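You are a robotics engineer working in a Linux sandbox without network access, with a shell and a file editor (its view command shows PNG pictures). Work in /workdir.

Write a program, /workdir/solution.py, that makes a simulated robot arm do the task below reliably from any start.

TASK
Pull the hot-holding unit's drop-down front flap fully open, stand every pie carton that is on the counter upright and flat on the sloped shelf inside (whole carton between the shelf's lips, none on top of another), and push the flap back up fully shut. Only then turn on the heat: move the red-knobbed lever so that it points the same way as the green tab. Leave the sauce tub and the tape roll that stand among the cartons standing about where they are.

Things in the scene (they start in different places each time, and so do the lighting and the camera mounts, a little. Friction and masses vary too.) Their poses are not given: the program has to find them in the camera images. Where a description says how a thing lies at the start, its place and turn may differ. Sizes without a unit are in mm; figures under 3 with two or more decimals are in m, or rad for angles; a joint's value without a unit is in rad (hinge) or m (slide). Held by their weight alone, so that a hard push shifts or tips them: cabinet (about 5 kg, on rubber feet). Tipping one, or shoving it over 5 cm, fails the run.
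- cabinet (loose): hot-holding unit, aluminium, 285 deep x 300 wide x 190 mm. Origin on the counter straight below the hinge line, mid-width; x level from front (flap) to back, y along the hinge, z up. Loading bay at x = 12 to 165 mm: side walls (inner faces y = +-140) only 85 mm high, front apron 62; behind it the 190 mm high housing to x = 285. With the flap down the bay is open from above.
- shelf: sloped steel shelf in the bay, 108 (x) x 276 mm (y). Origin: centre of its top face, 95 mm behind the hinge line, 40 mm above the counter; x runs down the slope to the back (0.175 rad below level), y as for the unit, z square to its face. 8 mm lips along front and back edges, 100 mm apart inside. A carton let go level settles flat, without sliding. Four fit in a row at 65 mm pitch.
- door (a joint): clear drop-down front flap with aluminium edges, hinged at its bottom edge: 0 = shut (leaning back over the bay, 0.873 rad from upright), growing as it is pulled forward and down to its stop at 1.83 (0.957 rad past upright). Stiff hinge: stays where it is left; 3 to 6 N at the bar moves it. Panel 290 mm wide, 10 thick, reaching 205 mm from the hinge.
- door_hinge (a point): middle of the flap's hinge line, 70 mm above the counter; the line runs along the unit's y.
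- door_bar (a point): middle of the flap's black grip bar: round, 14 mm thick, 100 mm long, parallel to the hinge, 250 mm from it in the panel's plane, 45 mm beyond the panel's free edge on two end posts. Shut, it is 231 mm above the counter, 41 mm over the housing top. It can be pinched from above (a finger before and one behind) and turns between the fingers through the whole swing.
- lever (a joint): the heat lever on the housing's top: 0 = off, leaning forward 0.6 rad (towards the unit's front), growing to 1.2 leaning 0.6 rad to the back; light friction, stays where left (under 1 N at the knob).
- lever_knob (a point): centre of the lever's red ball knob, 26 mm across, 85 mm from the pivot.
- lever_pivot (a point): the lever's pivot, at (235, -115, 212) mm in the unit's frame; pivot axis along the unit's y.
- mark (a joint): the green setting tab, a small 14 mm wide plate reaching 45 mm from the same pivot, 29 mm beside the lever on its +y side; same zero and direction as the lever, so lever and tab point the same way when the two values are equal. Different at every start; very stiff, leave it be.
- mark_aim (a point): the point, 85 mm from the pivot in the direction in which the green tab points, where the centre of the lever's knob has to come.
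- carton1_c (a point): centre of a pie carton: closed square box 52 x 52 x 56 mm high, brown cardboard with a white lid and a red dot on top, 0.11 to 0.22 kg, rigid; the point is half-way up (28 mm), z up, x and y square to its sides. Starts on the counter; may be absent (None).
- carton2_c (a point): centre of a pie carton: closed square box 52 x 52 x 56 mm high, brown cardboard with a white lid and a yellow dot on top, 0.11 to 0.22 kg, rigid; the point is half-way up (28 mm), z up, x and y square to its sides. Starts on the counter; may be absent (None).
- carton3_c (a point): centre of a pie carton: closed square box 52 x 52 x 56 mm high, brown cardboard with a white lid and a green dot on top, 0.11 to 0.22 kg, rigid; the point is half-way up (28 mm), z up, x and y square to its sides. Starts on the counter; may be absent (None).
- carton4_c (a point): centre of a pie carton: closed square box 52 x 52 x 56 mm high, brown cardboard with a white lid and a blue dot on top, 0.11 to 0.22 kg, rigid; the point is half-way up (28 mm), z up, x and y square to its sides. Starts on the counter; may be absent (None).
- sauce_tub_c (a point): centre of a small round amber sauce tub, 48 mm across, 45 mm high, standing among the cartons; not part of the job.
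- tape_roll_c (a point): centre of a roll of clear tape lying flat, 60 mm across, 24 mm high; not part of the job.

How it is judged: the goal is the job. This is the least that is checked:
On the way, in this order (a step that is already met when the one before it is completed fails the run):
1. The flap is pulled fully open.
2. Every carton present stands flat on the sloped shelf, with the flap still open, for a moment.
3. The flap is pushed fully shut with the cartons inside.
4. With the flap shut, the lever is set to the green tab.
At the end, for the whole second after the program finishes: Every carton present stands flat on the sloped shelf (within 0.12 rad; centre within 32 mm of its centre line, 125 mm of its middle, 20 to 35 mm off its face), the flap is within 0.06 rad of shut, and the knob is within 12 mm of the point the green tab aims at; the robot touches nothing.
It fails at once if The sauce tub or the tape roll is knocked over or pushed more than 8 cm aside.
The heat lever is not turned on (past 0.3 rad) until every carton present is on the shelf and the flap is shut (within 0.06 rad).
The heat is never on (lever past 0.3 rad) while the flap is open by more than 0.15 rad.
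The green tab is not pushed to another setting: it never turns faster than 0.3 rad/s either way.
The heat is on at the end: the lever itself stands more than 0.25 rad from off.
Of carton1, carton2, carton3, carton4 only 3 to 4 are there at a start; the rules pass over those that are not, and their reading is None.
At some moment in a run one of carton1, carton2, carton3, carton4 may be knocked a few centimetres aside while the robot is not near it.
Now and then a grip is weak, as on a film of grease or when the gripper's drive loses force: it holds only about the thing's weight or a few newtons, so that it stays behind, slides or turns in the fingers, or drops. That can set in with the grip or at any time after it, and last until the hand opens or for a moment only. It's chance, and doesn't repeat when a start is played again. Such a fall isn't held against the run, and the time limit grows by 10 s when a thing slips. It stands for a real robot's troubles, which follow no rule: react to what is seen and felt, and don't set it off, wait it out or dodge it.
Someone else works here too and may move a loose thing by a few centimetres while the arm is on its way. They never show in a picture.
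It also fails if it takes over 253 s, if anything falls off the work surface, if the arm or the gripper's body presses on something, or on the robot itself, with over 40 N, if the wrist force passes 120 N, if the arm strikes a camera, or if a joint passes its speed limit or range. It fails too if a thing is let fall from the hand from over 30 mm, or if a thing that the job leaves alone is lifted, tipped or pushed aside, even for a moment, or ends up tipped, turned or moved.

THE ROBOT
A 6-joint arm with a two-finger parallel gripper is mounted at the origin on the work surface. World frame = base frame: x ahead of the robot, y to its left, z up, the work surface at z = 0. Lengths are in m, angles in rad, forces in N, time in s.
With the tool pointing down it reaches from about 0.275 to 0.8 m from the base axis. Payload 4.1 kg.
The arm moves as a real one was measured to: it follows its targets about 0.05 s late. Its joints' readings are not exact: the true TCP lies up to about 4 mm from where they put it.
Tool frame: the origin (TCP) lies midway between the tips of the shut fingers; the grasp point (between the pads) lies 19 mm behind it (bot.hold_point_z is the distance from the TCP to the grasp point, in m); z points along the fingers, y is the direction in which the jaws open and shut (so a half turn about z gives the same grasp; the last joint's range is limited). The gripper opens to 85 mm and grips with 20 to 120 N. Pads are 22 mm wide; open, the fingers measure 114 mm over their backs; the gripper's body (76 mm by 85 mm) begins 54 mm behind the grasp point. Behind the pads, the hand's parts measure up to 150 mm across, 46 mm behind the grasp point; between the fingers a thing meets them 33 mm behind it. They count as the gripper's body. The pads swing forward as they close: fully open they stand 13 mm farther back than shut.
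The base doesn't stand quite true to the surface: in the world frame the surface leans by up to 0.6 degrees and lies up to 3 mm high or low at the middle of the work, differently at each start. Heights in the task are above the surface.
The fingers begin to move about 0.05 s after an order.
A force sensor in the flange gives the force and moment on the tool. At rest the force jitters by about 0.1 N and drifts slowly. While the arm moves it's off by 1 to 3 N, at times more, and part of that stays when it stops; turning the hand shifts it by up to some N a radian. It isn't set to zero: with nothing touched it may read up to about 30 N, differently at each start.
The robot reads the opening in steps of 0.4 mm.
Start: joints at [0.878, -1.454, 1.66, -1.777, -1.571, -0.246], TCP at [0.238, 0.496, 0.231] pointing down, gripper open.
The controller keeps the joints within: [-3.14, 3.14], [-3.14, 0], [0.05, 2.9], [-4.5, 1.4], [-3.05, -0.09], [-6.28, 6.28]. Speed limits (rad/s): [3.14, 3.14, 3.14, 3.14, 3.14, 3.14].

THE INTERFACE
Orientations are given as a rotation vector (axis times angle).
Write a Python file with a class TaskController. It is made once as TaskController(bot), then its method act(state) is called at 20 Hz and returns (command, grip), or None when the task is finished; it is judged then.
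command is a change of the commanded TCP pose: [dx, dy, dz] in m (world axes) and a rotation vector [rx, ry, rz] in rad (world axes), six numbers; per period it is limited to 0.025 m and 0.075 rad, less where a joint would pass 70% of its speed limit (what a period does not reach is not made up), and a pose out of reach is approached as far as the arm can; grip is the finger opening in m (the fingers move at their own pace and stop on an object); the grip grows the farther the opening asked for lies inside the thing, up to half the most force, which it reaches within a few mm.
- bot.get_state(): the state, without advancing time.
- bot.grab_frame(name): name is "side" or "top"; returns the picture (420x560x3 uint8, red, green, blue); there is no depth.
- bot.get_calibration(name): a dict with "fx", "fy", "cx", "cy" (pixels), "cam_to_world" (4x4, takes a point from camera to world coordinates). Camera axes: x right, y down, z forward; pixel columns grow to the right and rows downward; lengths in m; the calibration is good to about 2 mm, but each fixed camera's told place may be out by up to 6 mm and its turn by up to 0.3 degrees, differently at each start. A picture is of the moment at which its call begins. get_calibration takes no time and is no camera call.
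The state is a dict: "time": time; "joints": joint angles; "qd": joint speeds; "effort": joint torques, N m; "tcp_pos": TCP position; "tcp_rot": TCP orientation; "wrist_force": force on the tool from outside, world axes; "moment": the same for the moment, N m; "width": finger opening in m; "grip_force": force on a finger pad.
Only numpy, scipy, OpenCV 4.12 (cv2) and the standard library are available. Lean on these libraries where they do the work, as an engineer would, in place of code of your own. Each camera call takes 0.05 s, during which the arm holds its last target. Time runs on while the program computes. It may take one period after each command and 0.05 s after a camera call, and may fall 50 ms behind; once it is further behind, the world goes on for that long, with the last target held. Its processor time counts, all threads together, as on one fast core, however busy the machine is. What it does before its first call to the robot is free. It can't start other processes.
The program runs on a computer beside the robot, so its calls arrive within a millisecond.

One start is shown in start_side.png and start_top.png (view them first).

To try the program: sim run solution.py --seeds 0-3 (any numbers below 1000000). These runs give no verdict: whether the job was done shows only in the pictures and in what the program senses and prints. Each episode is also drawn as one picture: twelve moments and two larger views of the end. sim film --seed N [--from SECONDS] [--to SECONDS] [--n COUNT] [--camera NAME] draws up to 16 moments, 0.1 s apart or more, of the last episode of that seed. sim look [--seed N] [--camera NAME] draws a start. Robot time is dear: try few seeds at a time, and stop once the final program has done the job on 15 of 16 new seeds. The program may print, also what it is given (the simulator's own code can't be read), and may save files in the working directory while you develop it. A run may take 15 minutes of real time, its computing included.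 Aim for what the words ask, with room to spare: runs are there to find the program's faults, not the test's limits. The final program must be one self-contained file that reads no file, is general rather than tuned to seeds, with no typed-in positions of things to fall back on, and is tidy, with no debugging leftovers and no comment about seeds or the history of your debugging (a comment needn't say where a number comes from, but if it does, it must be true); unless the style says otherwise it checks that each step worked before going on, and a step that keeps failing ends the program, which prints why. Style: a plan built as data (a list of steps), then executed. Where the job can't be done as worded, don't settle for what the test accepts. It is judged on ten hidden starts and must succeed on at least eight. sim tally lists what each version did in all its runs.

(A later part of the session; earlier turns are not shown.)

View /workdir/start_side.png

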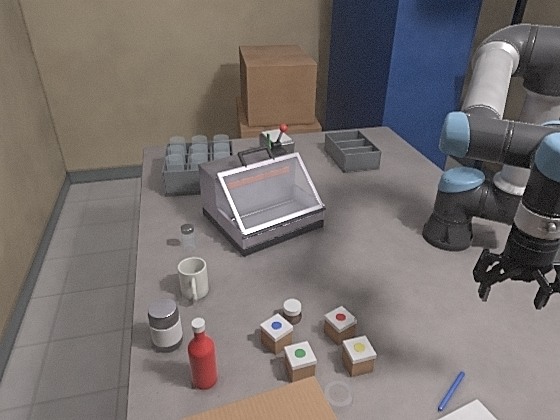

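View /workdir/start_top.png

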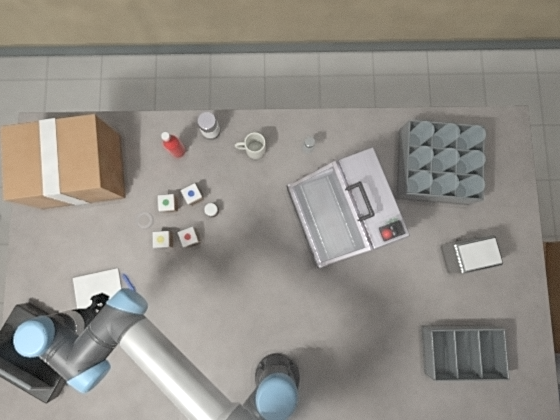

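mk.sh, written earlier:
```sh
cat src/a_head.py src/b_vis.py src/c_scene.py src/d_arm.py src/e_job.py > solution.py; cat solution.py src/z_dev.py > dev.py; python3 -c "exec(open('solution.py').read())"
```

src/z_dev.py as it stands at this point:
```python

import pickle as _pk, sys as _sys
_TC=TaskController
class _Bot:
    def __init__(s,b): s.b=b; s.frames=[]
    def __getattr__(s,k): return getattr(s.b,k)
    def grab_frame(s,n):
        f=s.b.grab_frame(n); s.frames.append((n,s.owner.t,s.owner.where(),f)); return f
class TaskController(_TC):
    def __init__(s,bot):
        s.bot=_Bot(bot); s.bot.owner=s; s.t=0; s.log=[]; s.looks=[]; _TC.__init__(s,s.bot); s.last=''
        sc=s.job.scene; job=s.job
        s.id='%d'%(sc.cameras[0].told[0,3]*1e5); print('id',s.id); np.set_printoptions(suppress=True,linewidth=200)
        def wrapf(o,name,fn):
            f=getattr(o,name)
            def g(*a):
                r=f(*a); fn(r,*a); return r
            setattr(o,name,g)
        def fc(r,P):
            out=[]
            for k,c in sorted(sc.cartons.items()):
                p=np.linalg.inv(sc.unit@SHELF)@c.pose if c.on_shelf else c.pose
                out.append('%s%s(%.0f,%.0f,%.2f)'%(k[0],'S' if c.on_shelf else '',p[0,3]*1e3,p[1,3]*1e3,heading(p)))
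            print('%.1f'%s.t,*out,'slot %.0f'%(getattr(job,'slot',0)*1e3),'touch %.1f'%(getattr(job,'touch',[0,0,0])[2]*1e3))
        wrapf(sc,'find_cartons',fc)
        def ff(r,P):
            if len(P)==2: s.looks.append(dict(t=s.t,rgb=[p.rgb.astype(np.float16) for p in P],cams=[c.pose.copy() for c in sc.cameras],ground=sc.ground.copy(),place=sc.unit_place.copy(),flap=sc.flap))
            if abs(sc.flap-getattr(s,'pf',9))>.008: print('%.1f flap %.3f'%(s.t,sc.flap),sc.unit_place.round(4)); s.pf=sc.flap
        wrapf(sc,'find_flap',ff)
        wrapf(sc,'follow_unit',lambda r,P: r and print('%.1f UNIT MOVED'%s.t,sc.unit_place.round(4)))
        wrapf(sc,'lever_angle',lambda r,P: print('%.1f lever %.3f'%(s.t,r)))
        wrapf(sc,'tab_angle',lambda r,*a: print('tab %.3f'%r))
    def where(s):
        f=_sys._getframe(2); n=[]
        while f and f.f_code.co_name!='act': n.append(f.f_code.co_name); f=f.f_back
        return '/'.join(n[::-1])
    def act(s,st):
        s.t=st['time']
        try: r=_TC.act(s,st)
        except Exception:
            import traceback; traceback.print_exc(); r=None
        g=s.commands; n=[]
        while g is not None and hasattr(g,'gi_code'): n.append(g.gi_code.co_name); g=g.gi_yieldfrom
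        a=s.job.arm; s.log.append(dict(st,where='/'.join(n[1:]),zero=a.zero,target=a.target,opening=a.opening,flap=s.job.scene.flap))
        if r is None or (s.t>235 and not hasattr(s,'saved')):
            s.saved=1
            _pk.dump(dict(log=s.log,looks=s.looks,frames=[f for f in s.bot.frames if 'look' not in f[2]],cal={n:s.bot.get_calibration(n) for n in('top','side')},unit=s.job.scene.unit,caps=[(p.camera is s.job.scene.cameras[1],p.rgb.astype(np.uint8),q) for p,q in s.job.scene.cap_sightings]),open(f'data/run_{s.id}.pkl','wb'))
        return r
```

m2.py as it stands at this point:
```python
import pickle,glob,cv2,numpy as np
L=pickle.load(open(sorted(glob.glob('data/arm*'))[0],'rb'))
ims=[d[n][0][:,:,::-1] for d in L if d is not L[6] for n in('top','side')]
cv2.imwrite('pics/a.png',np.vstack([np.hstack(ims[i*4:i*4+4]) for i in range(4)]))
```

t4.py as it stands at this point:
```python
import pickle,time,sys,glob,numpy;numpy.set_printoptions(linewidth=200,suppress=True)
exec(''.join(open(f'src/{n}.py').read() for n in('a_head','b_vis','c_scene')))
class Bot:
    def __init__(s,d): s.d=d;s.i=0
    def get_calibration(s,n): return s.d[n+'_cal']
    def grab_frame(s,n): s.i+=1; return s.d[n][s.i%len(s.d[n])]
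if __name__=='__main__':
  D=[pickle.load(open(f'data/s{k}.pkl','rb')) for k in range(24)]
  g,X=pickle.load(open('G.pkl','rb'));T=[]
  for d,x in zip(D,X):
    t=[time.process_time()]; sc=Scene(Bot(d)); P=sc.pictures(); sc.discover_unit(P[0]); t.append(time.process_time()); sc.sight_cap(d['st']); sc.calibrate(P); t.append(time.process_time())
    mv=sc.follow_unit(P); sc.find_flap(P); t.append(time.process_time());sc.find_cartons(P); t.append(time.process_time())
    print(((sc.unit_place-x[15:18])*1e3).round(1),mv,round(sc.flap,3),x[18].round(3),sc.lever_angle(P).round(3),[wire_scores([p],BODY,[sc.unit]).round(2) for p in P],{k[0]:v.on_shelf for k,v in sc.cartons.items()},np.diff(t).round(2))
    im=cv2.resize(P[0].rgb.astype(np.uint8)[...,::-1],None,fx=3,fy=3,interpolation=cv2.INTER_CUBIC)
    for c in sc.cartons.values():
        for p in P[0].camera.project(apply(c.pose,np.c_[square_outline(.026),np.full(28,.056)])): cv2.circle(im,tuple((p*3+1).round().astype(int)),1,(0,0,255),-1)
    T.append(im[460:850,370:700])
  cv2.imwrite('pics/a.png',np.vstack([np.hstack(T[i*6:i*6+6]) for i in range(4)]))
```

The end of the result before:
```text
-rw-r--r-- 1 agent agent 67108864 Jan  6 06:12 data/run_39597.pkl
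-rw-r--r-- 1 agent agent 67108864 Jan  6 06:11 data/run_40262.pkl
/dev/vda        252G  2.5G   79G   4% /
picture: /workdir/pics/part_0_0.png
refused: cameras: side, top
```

```bash
cd /workdir; rm data/run_*; python3 - <<'E'
s=open('src/z_dev.py').read()
s=s.replace("[p.rgb.astype(np.float16) for p in P]","[(p.rgb+.5).astype(np.uint8) for p in P]")
s=s.replace("frames=[f for f in s.bot.frames if 'look' not in f[2]]","frames=[f for f in s.bot.frames if 'look' not in f[2] and 'survey' not in f[2]][::2][:30]").replace("looks=s.looks,","looks=s.looks[1:24],")
open('src/z_dev.py','w').write(s)
E
sh mk.sh && time sim run dev.py --seeds 2-5
```

```text
seed 2: ran (101.36 s, 3.31 s of it while the program computed)
  peaks (forces smoothed over 0.04 s; joint_speed as a share of its limit): {'wrist_N': 14.84, 'joint_speed': 0.44}; upsets: ['carton4 knocked at 49.6 s', 'carton1 was moved 19 mm at 52.4 s']
  printed:
    id 39395
    0.2 flap 0.000 [ 0.5208 -0.1252 -1.3289]
    0.2 b(523,206,-0.16) g(454,319,0.26) r(393,406,-0.35) y(639,250,-0.20) slot 0 touch 0.0
    7.7 UNIT MOVED [ 0.5186 -0.1144 -1.3301]
    7.7 flap -0.039 [ 0.5186 -0.1144 -1.3301]
    7.7 flap -0.020 [ 0.5156 -0.1264 -1.3301]
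    7.7 b(517,203,-0.16) g(448,316,0.26) r(387,402,-0.35) y(632,247,-0.20) slot 0 touch 0.0
    7.7 flap 0.002 [ 0.5143 -0.1277 -1.327 ]
    22.4 flap 1.836 [ 0.5143 -0.1277 -1.327 ]
    22.4 b(517,203,-0.16) g(448,316,0.26) r(387,402,-0.35) y(632,247,-0.20) slot 0 touch 0.0
    35.9 bS(-10,100,0.00) g(448,316,0.26) r(387,402,-0.35) y(632,247,-0.20) slot 100 touch 1.6
    35.9 bS(-10,100,0.00) g(448,316,0.26) r(387,402,-0.35) y(632,247,-0.20) slot 100 touch 1.6
    50.0 bS(-22,91,-0.01) g(448,316,0.26) r(387,402,-0.35) yS(-10,33,0.03) slot 33 touch 0.1
    50.0 bS(-22,91,-0.01) g(448,316,0.26) r(387,402,-0.35) yS(-10,33,0.03) slot 33 touch 0.1
    63.7 bS(-22,91,-0.01) gS(-10,-33,-0.01) r(403,393,-0.35) yS(-10,33,0.03) slot -33 touch 1.1
    63.7 bS(-22,91,-0.01) gS(-10,-33,-0.00) r(403,393,-0.35) yS(-10,33,0.03) slot -33 touch 1.1
    77.7 bS(-22,91,-0.01) gS(-10,-33,0.00) rS(-10,-99,-0.00) yS(-10,33,0.03) slot -99 touch 0.6
    91.0 flap 0.000 [ 0.5143 -0.1277 -1.327 ]
    tab 0.800
    91.0 lever 0.104
    99.7 lever 0.824
    Done.
seed 3: ran (102.61 s, 2.61 s of it while the program computed)
  peaks (forces smoothed over 0.04 s; joint_speed as a share of its limit): {'wrist_N': 15.61, 'joint_speed': 0.42}; upsets: ['carton1 was moved 25 mm at 2.0 s', 'carton4 knocked at 31.0 s']
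  printed:
    id 39602
    0.2 flap 0.031 [ 0.508  -0.1348 -1.2021]
    0.2 b(478,392,-0.32) g(606,273,0.20) r(479,215,-0.16) y(592,367,0.06) slot 0 touch 0.0
    7.9 flap 0.019 [ 0.508  -0.1318 -1.2021]
    7.9 b(477,394,-0.31) g(604,274,0.20) r(465,238,-0.17) y(590,368,0.07) slot 0 touch 0.0
    21.3 flap 1.834 [ 0.5078 -0.1329 -1.2077]
    21.3 b(477,394,-0.31) g(604,274,0.19) r(465,238,-0.17) y(590,368,0.07) slot 0 touch 0.0
    34.8 b(452,472,-0.30) g(604,274,0.19) rS(-11,100,0.02) y(590,368,0.07) slot 100 touch 1.3
    34.8 b(452,472,-0.30) g(604,274,0.19) rS(-11,100,0.02) y(590,368,0.07) slot 100 touch 1.3
    49.2 b(452,472,-0.30) gS(-11,34,0.01) rS(-11,100,0.03) y(590,368,0.06) slot 33 touch -1.7
    49.2 b(452,472,-0.30) gS(-11,34,0.01) rS(-11,100,0.03) y(590,368,0.06) slot 33 touch -1.7
    64.0 b(452,472,-0.30) gS(-11,34,0.03) rS(-11,100,0.03) yS(-12,-31,0.01) slot -33 touch -2.8
    64.0 b(452,472,-0.30) gS(-11,34,0.03) rS(-11,100,0.03) yS(-12,-31,0.01) slot -33 touch -2.8
    78.8 bS(-12,-97,0.01) gS(-11,34,0.03) rS(-11,100,0.03) yS(-12,-31,0.03) slot -99 touch -2.3
    92.1 flap -0.018 [ 0.5078 -0.1329 -1.2077]
    tab 0.800
    92.1 lever 0.072
    101.0 lever 0.812
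    Done.
seed 4: ran (102.42 s, 3.42 s of it while the program computed)
  peaks (forces smoothed over 0.04 s; joint_speed as a share of its limit): {'wrist_N': 15.14, 'joint_speed': 0.42}
  printed:
    id 39384
    0.2 flap 0.032 [ 0.5116 -0.1224 -1.3343]
    0.2 b(502,403,0.20) g(574,264,-0.03) r(678,211,-0.35) y(393,384,-0.00) slot 0 touch 0.0
    7.7 UNIT MOVED [ 0.5178 -0.122  -1.3254]
    7.7 flap 0.048 [ 0.5178 -0.125  -1.3454]
    7.7 b(505,402,0.21) g(577,263,-0.03) r(682,211,-0.35) y(395,383,0.01) slot 0 touch 0.0
    7.7 flap 0.036 [ 0.5165 -0.1246 -1.3335]
    22.4 flap 1.831 [ 0.5165 -0.1246 -1.3335]
    22.4 b(505,402,0.21) g(577,263,-0.03) r(682,211,-0.35) y(395,383,0.01) slot 0 touch 0.0
    36.5 b(505,402,0.21) g(577,263,-0.03) rS(-10,101,-0.00) y(395,383,0.00) slot 100 touch 0.7
    36.5 b(505,402,0.21) g(577,263,-0.03) rS(-10,101,-0.00) y(395,383,0.01) slot 100 touch 0.7
    50.4 b(505,402,0.21) gS(-11,35,-0.01) rS(-10,101,-0.01) y(395,383,0.01) slot 34 touch 1.1
    50.4 b(505,402,0.21) gS(-11,35,-0.01) rS(-10,101,-0.01) y(395,383,0.01) slot 34 touch 1.1
    64.7 bS(-10,-31,-0.00) gS(-11,35,-0.01) rS(-10,101,-0.01) y(395,383,0.00) slot -32 touch 0.8
    64.7 bS(-10,-31,-0.01) gS(-11,35,-0.01) rS(-10,101,-0.01) y(395,383,0.00) slot -32 touch 0.8
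    78.5 bS(-10,-31,-0.00) gS(-11,35,-0.01) rS(-10,101,-0.01) yS(-10,-98,-0.00) slot -99 touch 1.2
    92.1 flap 0.000 [ 0.5165 -0.1246 -1.3335]
    tab 0.800
    92.1 lever 0.124
    100.7 lever 0.820
    Done.
seed 5: ran (94.47 s, 2.52 s of it while the program computed)
  peaks (forces smoothed over 0.04 s; joint_speed as a share of its limit): {'wrist_N': 15.83, 'joint_speed': 0.41}; upsets: ['carton4 knocked at 61.6 s']
  printed:
    id 39509
    0.2 flap 0.083 [ 0.5535 -0.1164 -1.2845]
    0.2 b(408,357,-0.16) g(530,386,0.32) y(474,216,-0.21) slot 0 touch 0.0
    7.6 flap 0.070 [ 0.5535 -0.1194 -1.2645]
    7.6 b(408,355,-0.17) g(529,384,0.33) y(474,214,-0.21) slot 0 touch 0.0
    7.6 flap 0.095 [ 0.555  -0.1207 -1.283 ]
    21.7 flap 1.834 [ 0.555  -0.1207 -1.283 ]
    21.7 b(408,355,-0.17) g(529,384,0.33) y(474,214,-0.21) slot 0 touch 0.0
    35.2 b(408,355,-0.17) g(529,384,0.33) yS(-9,83,0.01) slot 83 touch 2.2
    35.2 b(408,355,-0.17) g(529,384,0.33) yS(-9,83,0.01) slot 83 touch 2.2
    49.2 b(408,355,-0.17) gS(-10,1,0.00) yS(-9,83,0.01) slot -0 touch 4.6
    49.2 b(408,355,-0.17) gS(-10,1,0.00) yS(-9,83,0.01) slot -0 touch 4.6
    63.1 bS(24,-77,-0.00) gS(-10,1,-0.00) yS(-9,83,0.01) slot -83 touch 1.1
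    63.1 bS(24,-77,-0.01) gS(-10,1,-0.01) yS(-9,83,0.01) slot -83 touch 1.1
    77.1 flap 0.002 [ 0.555  -0.1207 -1.283 ]
    tab 0.800
    77.1 lever 0.016
    82.2 s, set the heat: the lever does not give
    tab 0.800
    84.1 lever 0.048
    92.8 lever 0.820
    Done.
seed 2 drawn, picture: /workdir/pics/film_34_2.png
seed 3 drawn, picture: /workdir/pics/film_34_3.png
seed 4 drawn, picture: /workdir/pics/film_34_4.png
seed 5 drawn, picture: /workdir/pics/film_34_5.png
4 run

real	3m19.879s
user	0m0.050s
sys	0m0.001s
```

```bash
cd /workdir; cat > plot.py <<'E'
import pickle,sys,cv2,numpy as np
def plot(id,t0,t1):
    R=pickle.load(open(f'data/run_{id}.pkl','rb')); L=[l for l in R['log'] if t0<=l['time']<=t1]; U=R['unit'][:3,:3]
    im=np.full((420,1900,3),255,np.uint8); X=lambda t:int((t-t0)/(t1-t0)*1880+10)
    for f in range(-20,21,5): cv2.line(im,(0,230-f*8),(1900,230-f*8),(220,220,220) if f else (120,120,120)); cv2.putText(im,str(f),(0,230-f*8),0,.4,(0,0,0))
    F=np.array([(l['wrist_force']-l['zero'])@U for l in L]); x=[X(l['time']) for l in L]
    for y,c in((F[:,0],(0,0,255)),(F[:,1],(0,160,0)),(F[:,2],(255,0,0)),(np.array([l['grip_force'] for l in L])/3-22,(0,0,0)),(np.array([l['width'] for l in L])*250-22,(200,0,200))):
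        cv2.polylines(im,[np.c_[x,230-y*8].astype(np.int32)],False,c,1,cv2.LINE_AA)
    last='';k=0
    for l in L:
        w=l['where'].split('/'); w='/'.join(w[1:-1][-2:])
        if w!=last and not w.endswith(('settle/wait','tare')): cv2.line(im,(X(l['time']),0),(X(l['time']),420),(200,230,200)); cv2.putText(im,'%.1f %s'%(l['time'],w),(X(l['time']),10+k%6*11),0,.35,(0,0,0)); k+=1
        last=w
    return im
a=sys.argv[1:]
cv2.imwrite('pics/a.png',np.vstack([plot(a[i],float(a[i+1]),float(a[i+2])) for i in range(0,len(a),3)]))
E
python3 plot.py 39509 9 21 39509 37 49 39509 64 76 39509 78 92
```

View /workdir/pics/a.png

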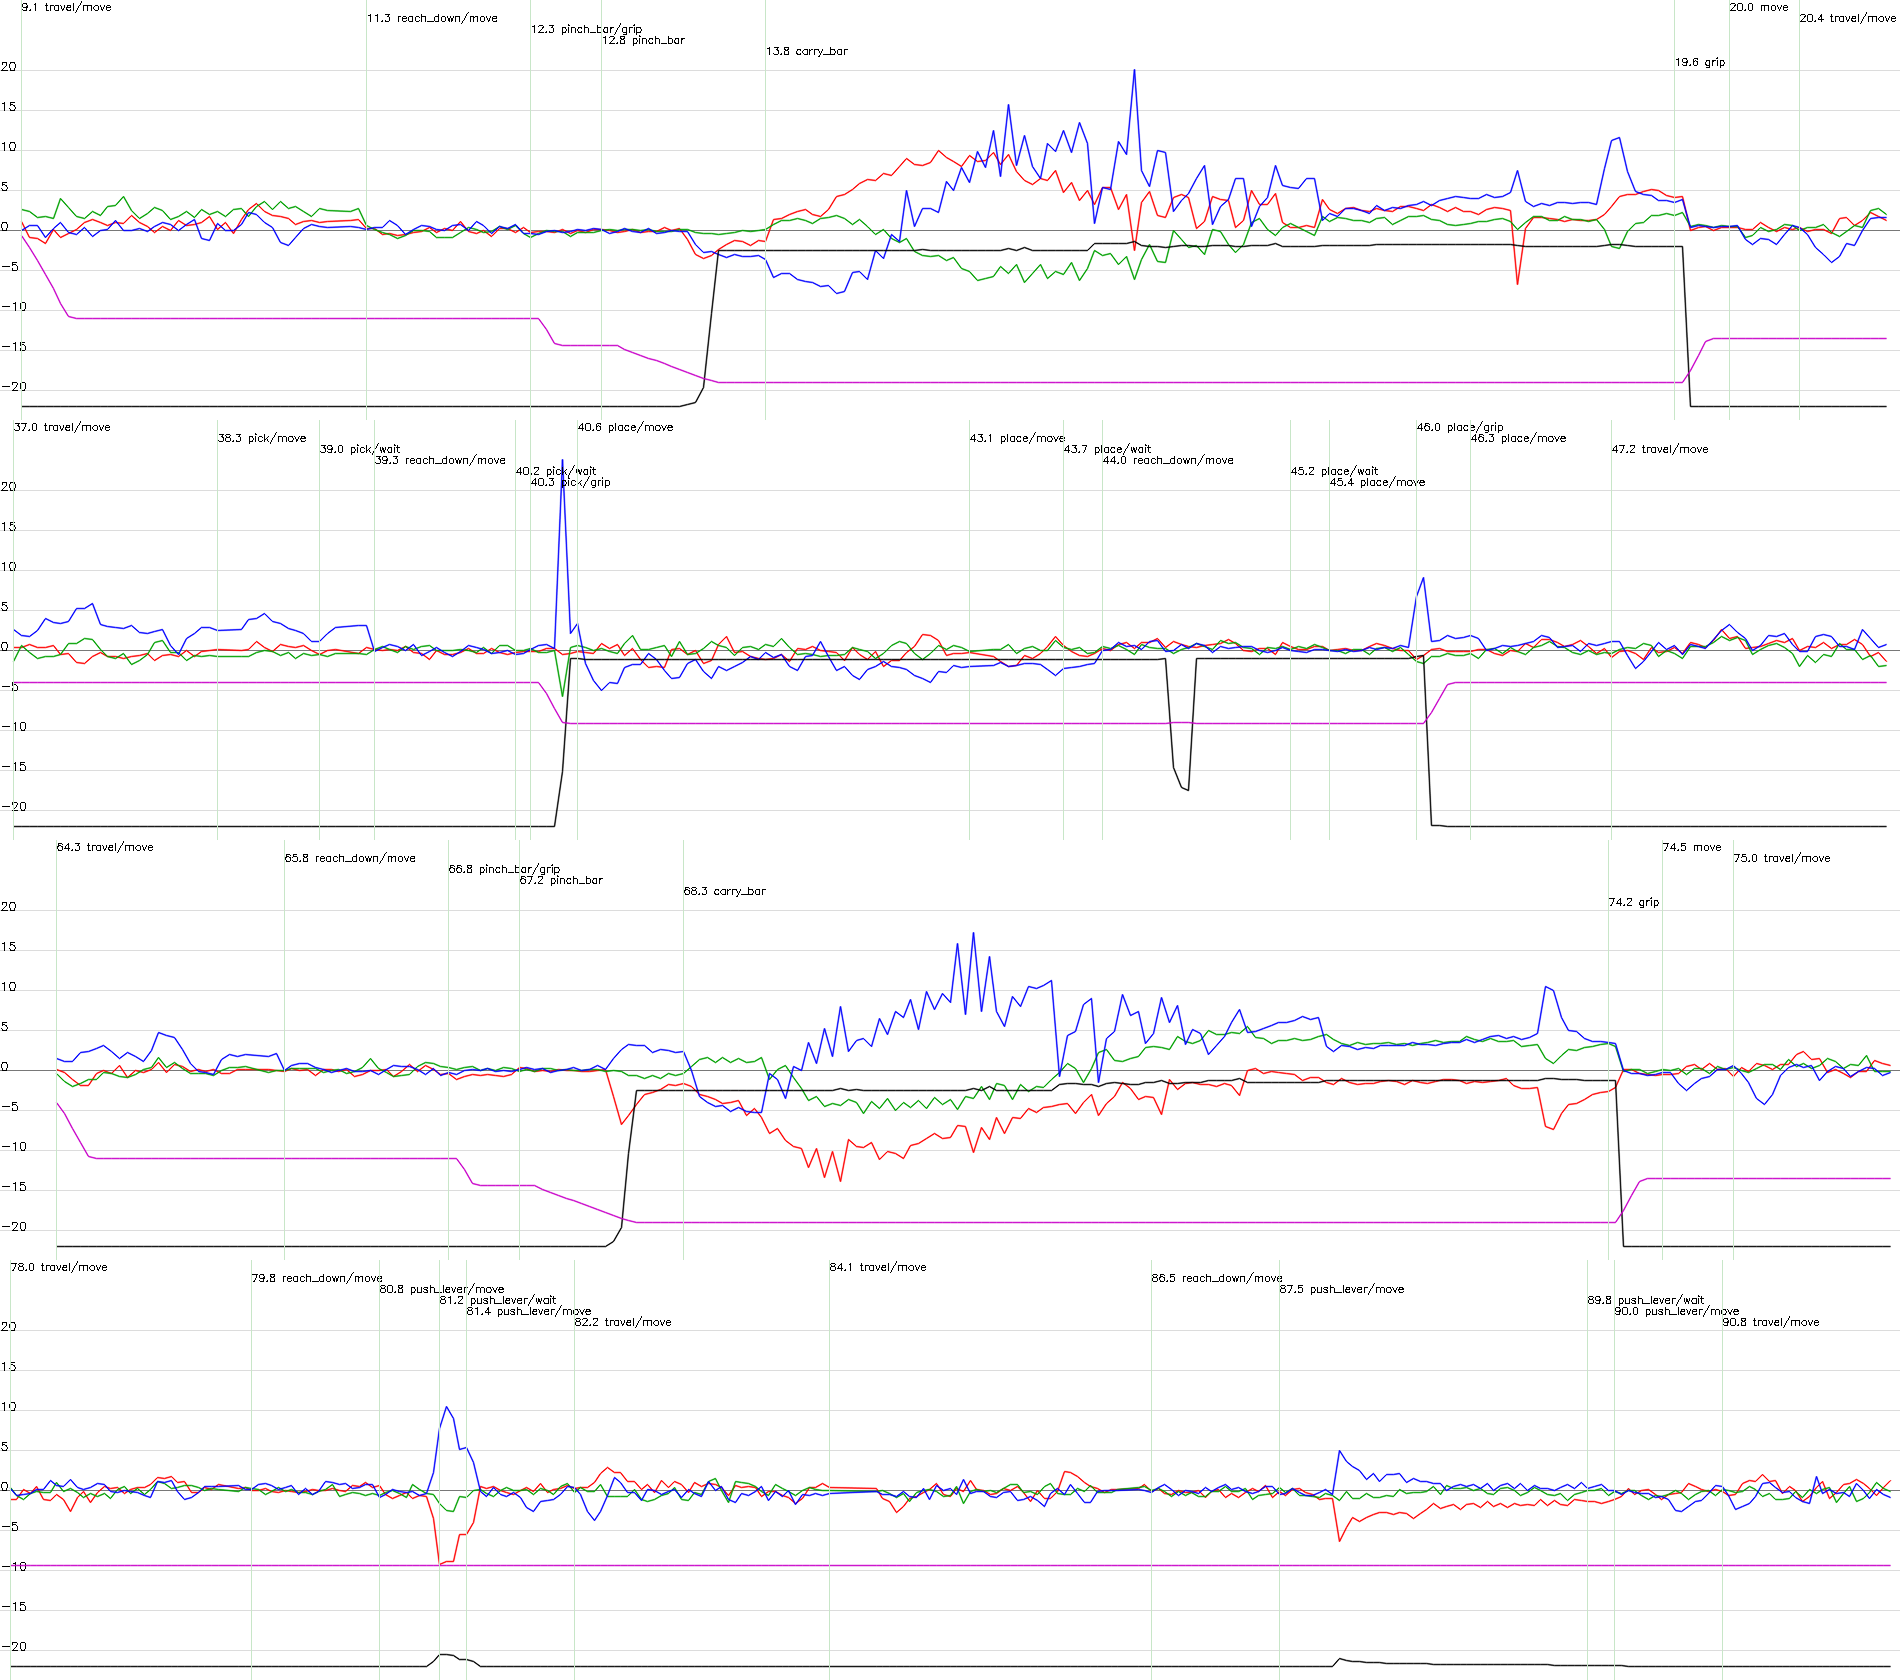

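```bash
cd /workdir; cat > dips.py <<'E'
import pickle,glob,sys,os,numpy as np
for f in sorted(glob.glob('data/run_*'),key=os.path.getmtime)[-int(sys.argv[1]):]:
    L=pickle.load(open(f,'rb'))['log']; g=np.array([l['grip_force'] for l in L]); o=np.array([l['opening'] for l in L]); w=np.array([l['width'] for l in L])
    held=np.array([(o[max(i-6,0):i+1]==o[i]).all() and w[i]-o[i]>.002 for i in range(len(L))])
    bad=np.flatnonzero(held&(g<45))
    print(f,[(round(L[s[0]]['time'],2),len(s),round(g[s].min(),1),L[s[0]]['where'].split('/')[1]) for s in np.split(bad,np.flatnonzero(np.diff(bad)>1)+1) if len(s)])
E
python3 dips.py 4
cat > t5.py <<'E'
import pickle,glob
exec(''.join(open(f'src/{n}.py').read() for n in('a_head','b_vis','c_scene')))
T=[]
for f in sorted(glob.glob('data/run_*')):
    R=pickle.load(open(f,'rb')); row=[]
    op=[l for l in R['looks'] if l['flap']>1.7][0]; en=R['looks'][-1]
    for l in(op,en):
      for j,n in enumerate(('top','side')):
        c=Camera(R['cal'][n]); c.pose=l['cams'][j]; U=l['ground']@planar(*l['place'])
        u,v=c.project(apply(U,PIVOT+[.005,.02,.03])).round().astype(int)
        row.append(l['rgb'][j][v-20:v+20,u-20:u+20,::-1])
    T.append(np.hstack(row))
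cv2.imwrite('pics/a.png',cv2.resize(np.vstack(T),None,fx=10,fy=10,interpolation=cv2.INTER_NEAREST))
l=op
cv2.imwrite('pics/b.png',cv2.resize(np.vstack([np.hstack([l['rgb'][0][110:300,200:440,::-1],l['rgb'][1][100:290,150:390,::-1]]) for l in([l for l in R['looks'] if l['flap']>1.7][-1],en)]),None,fx=4,fy=4,interpolation=cv2.INTER_CUBIC))
E
python3 t5.py
```

View /workdir/pics/a.png

View /workdir/pics/b.png

```text
data/run_39509.pkl [(9.32, 1, np.float64(0.0), 'travel'), (44.42, 3, np.float64(13.2), 'place')]
data/run_39395.pkl [(10.03, 1, np.float64(0.0), 'travel')]
data/run_39602.pkl [(9.52, 1, np.float64(0.0), 'travel'), (69.57, 119, np.float64(21.3), 'place')]
data/run_39384.pkl [(10.19, 1, np.float64(0.0), 'travel')]
```

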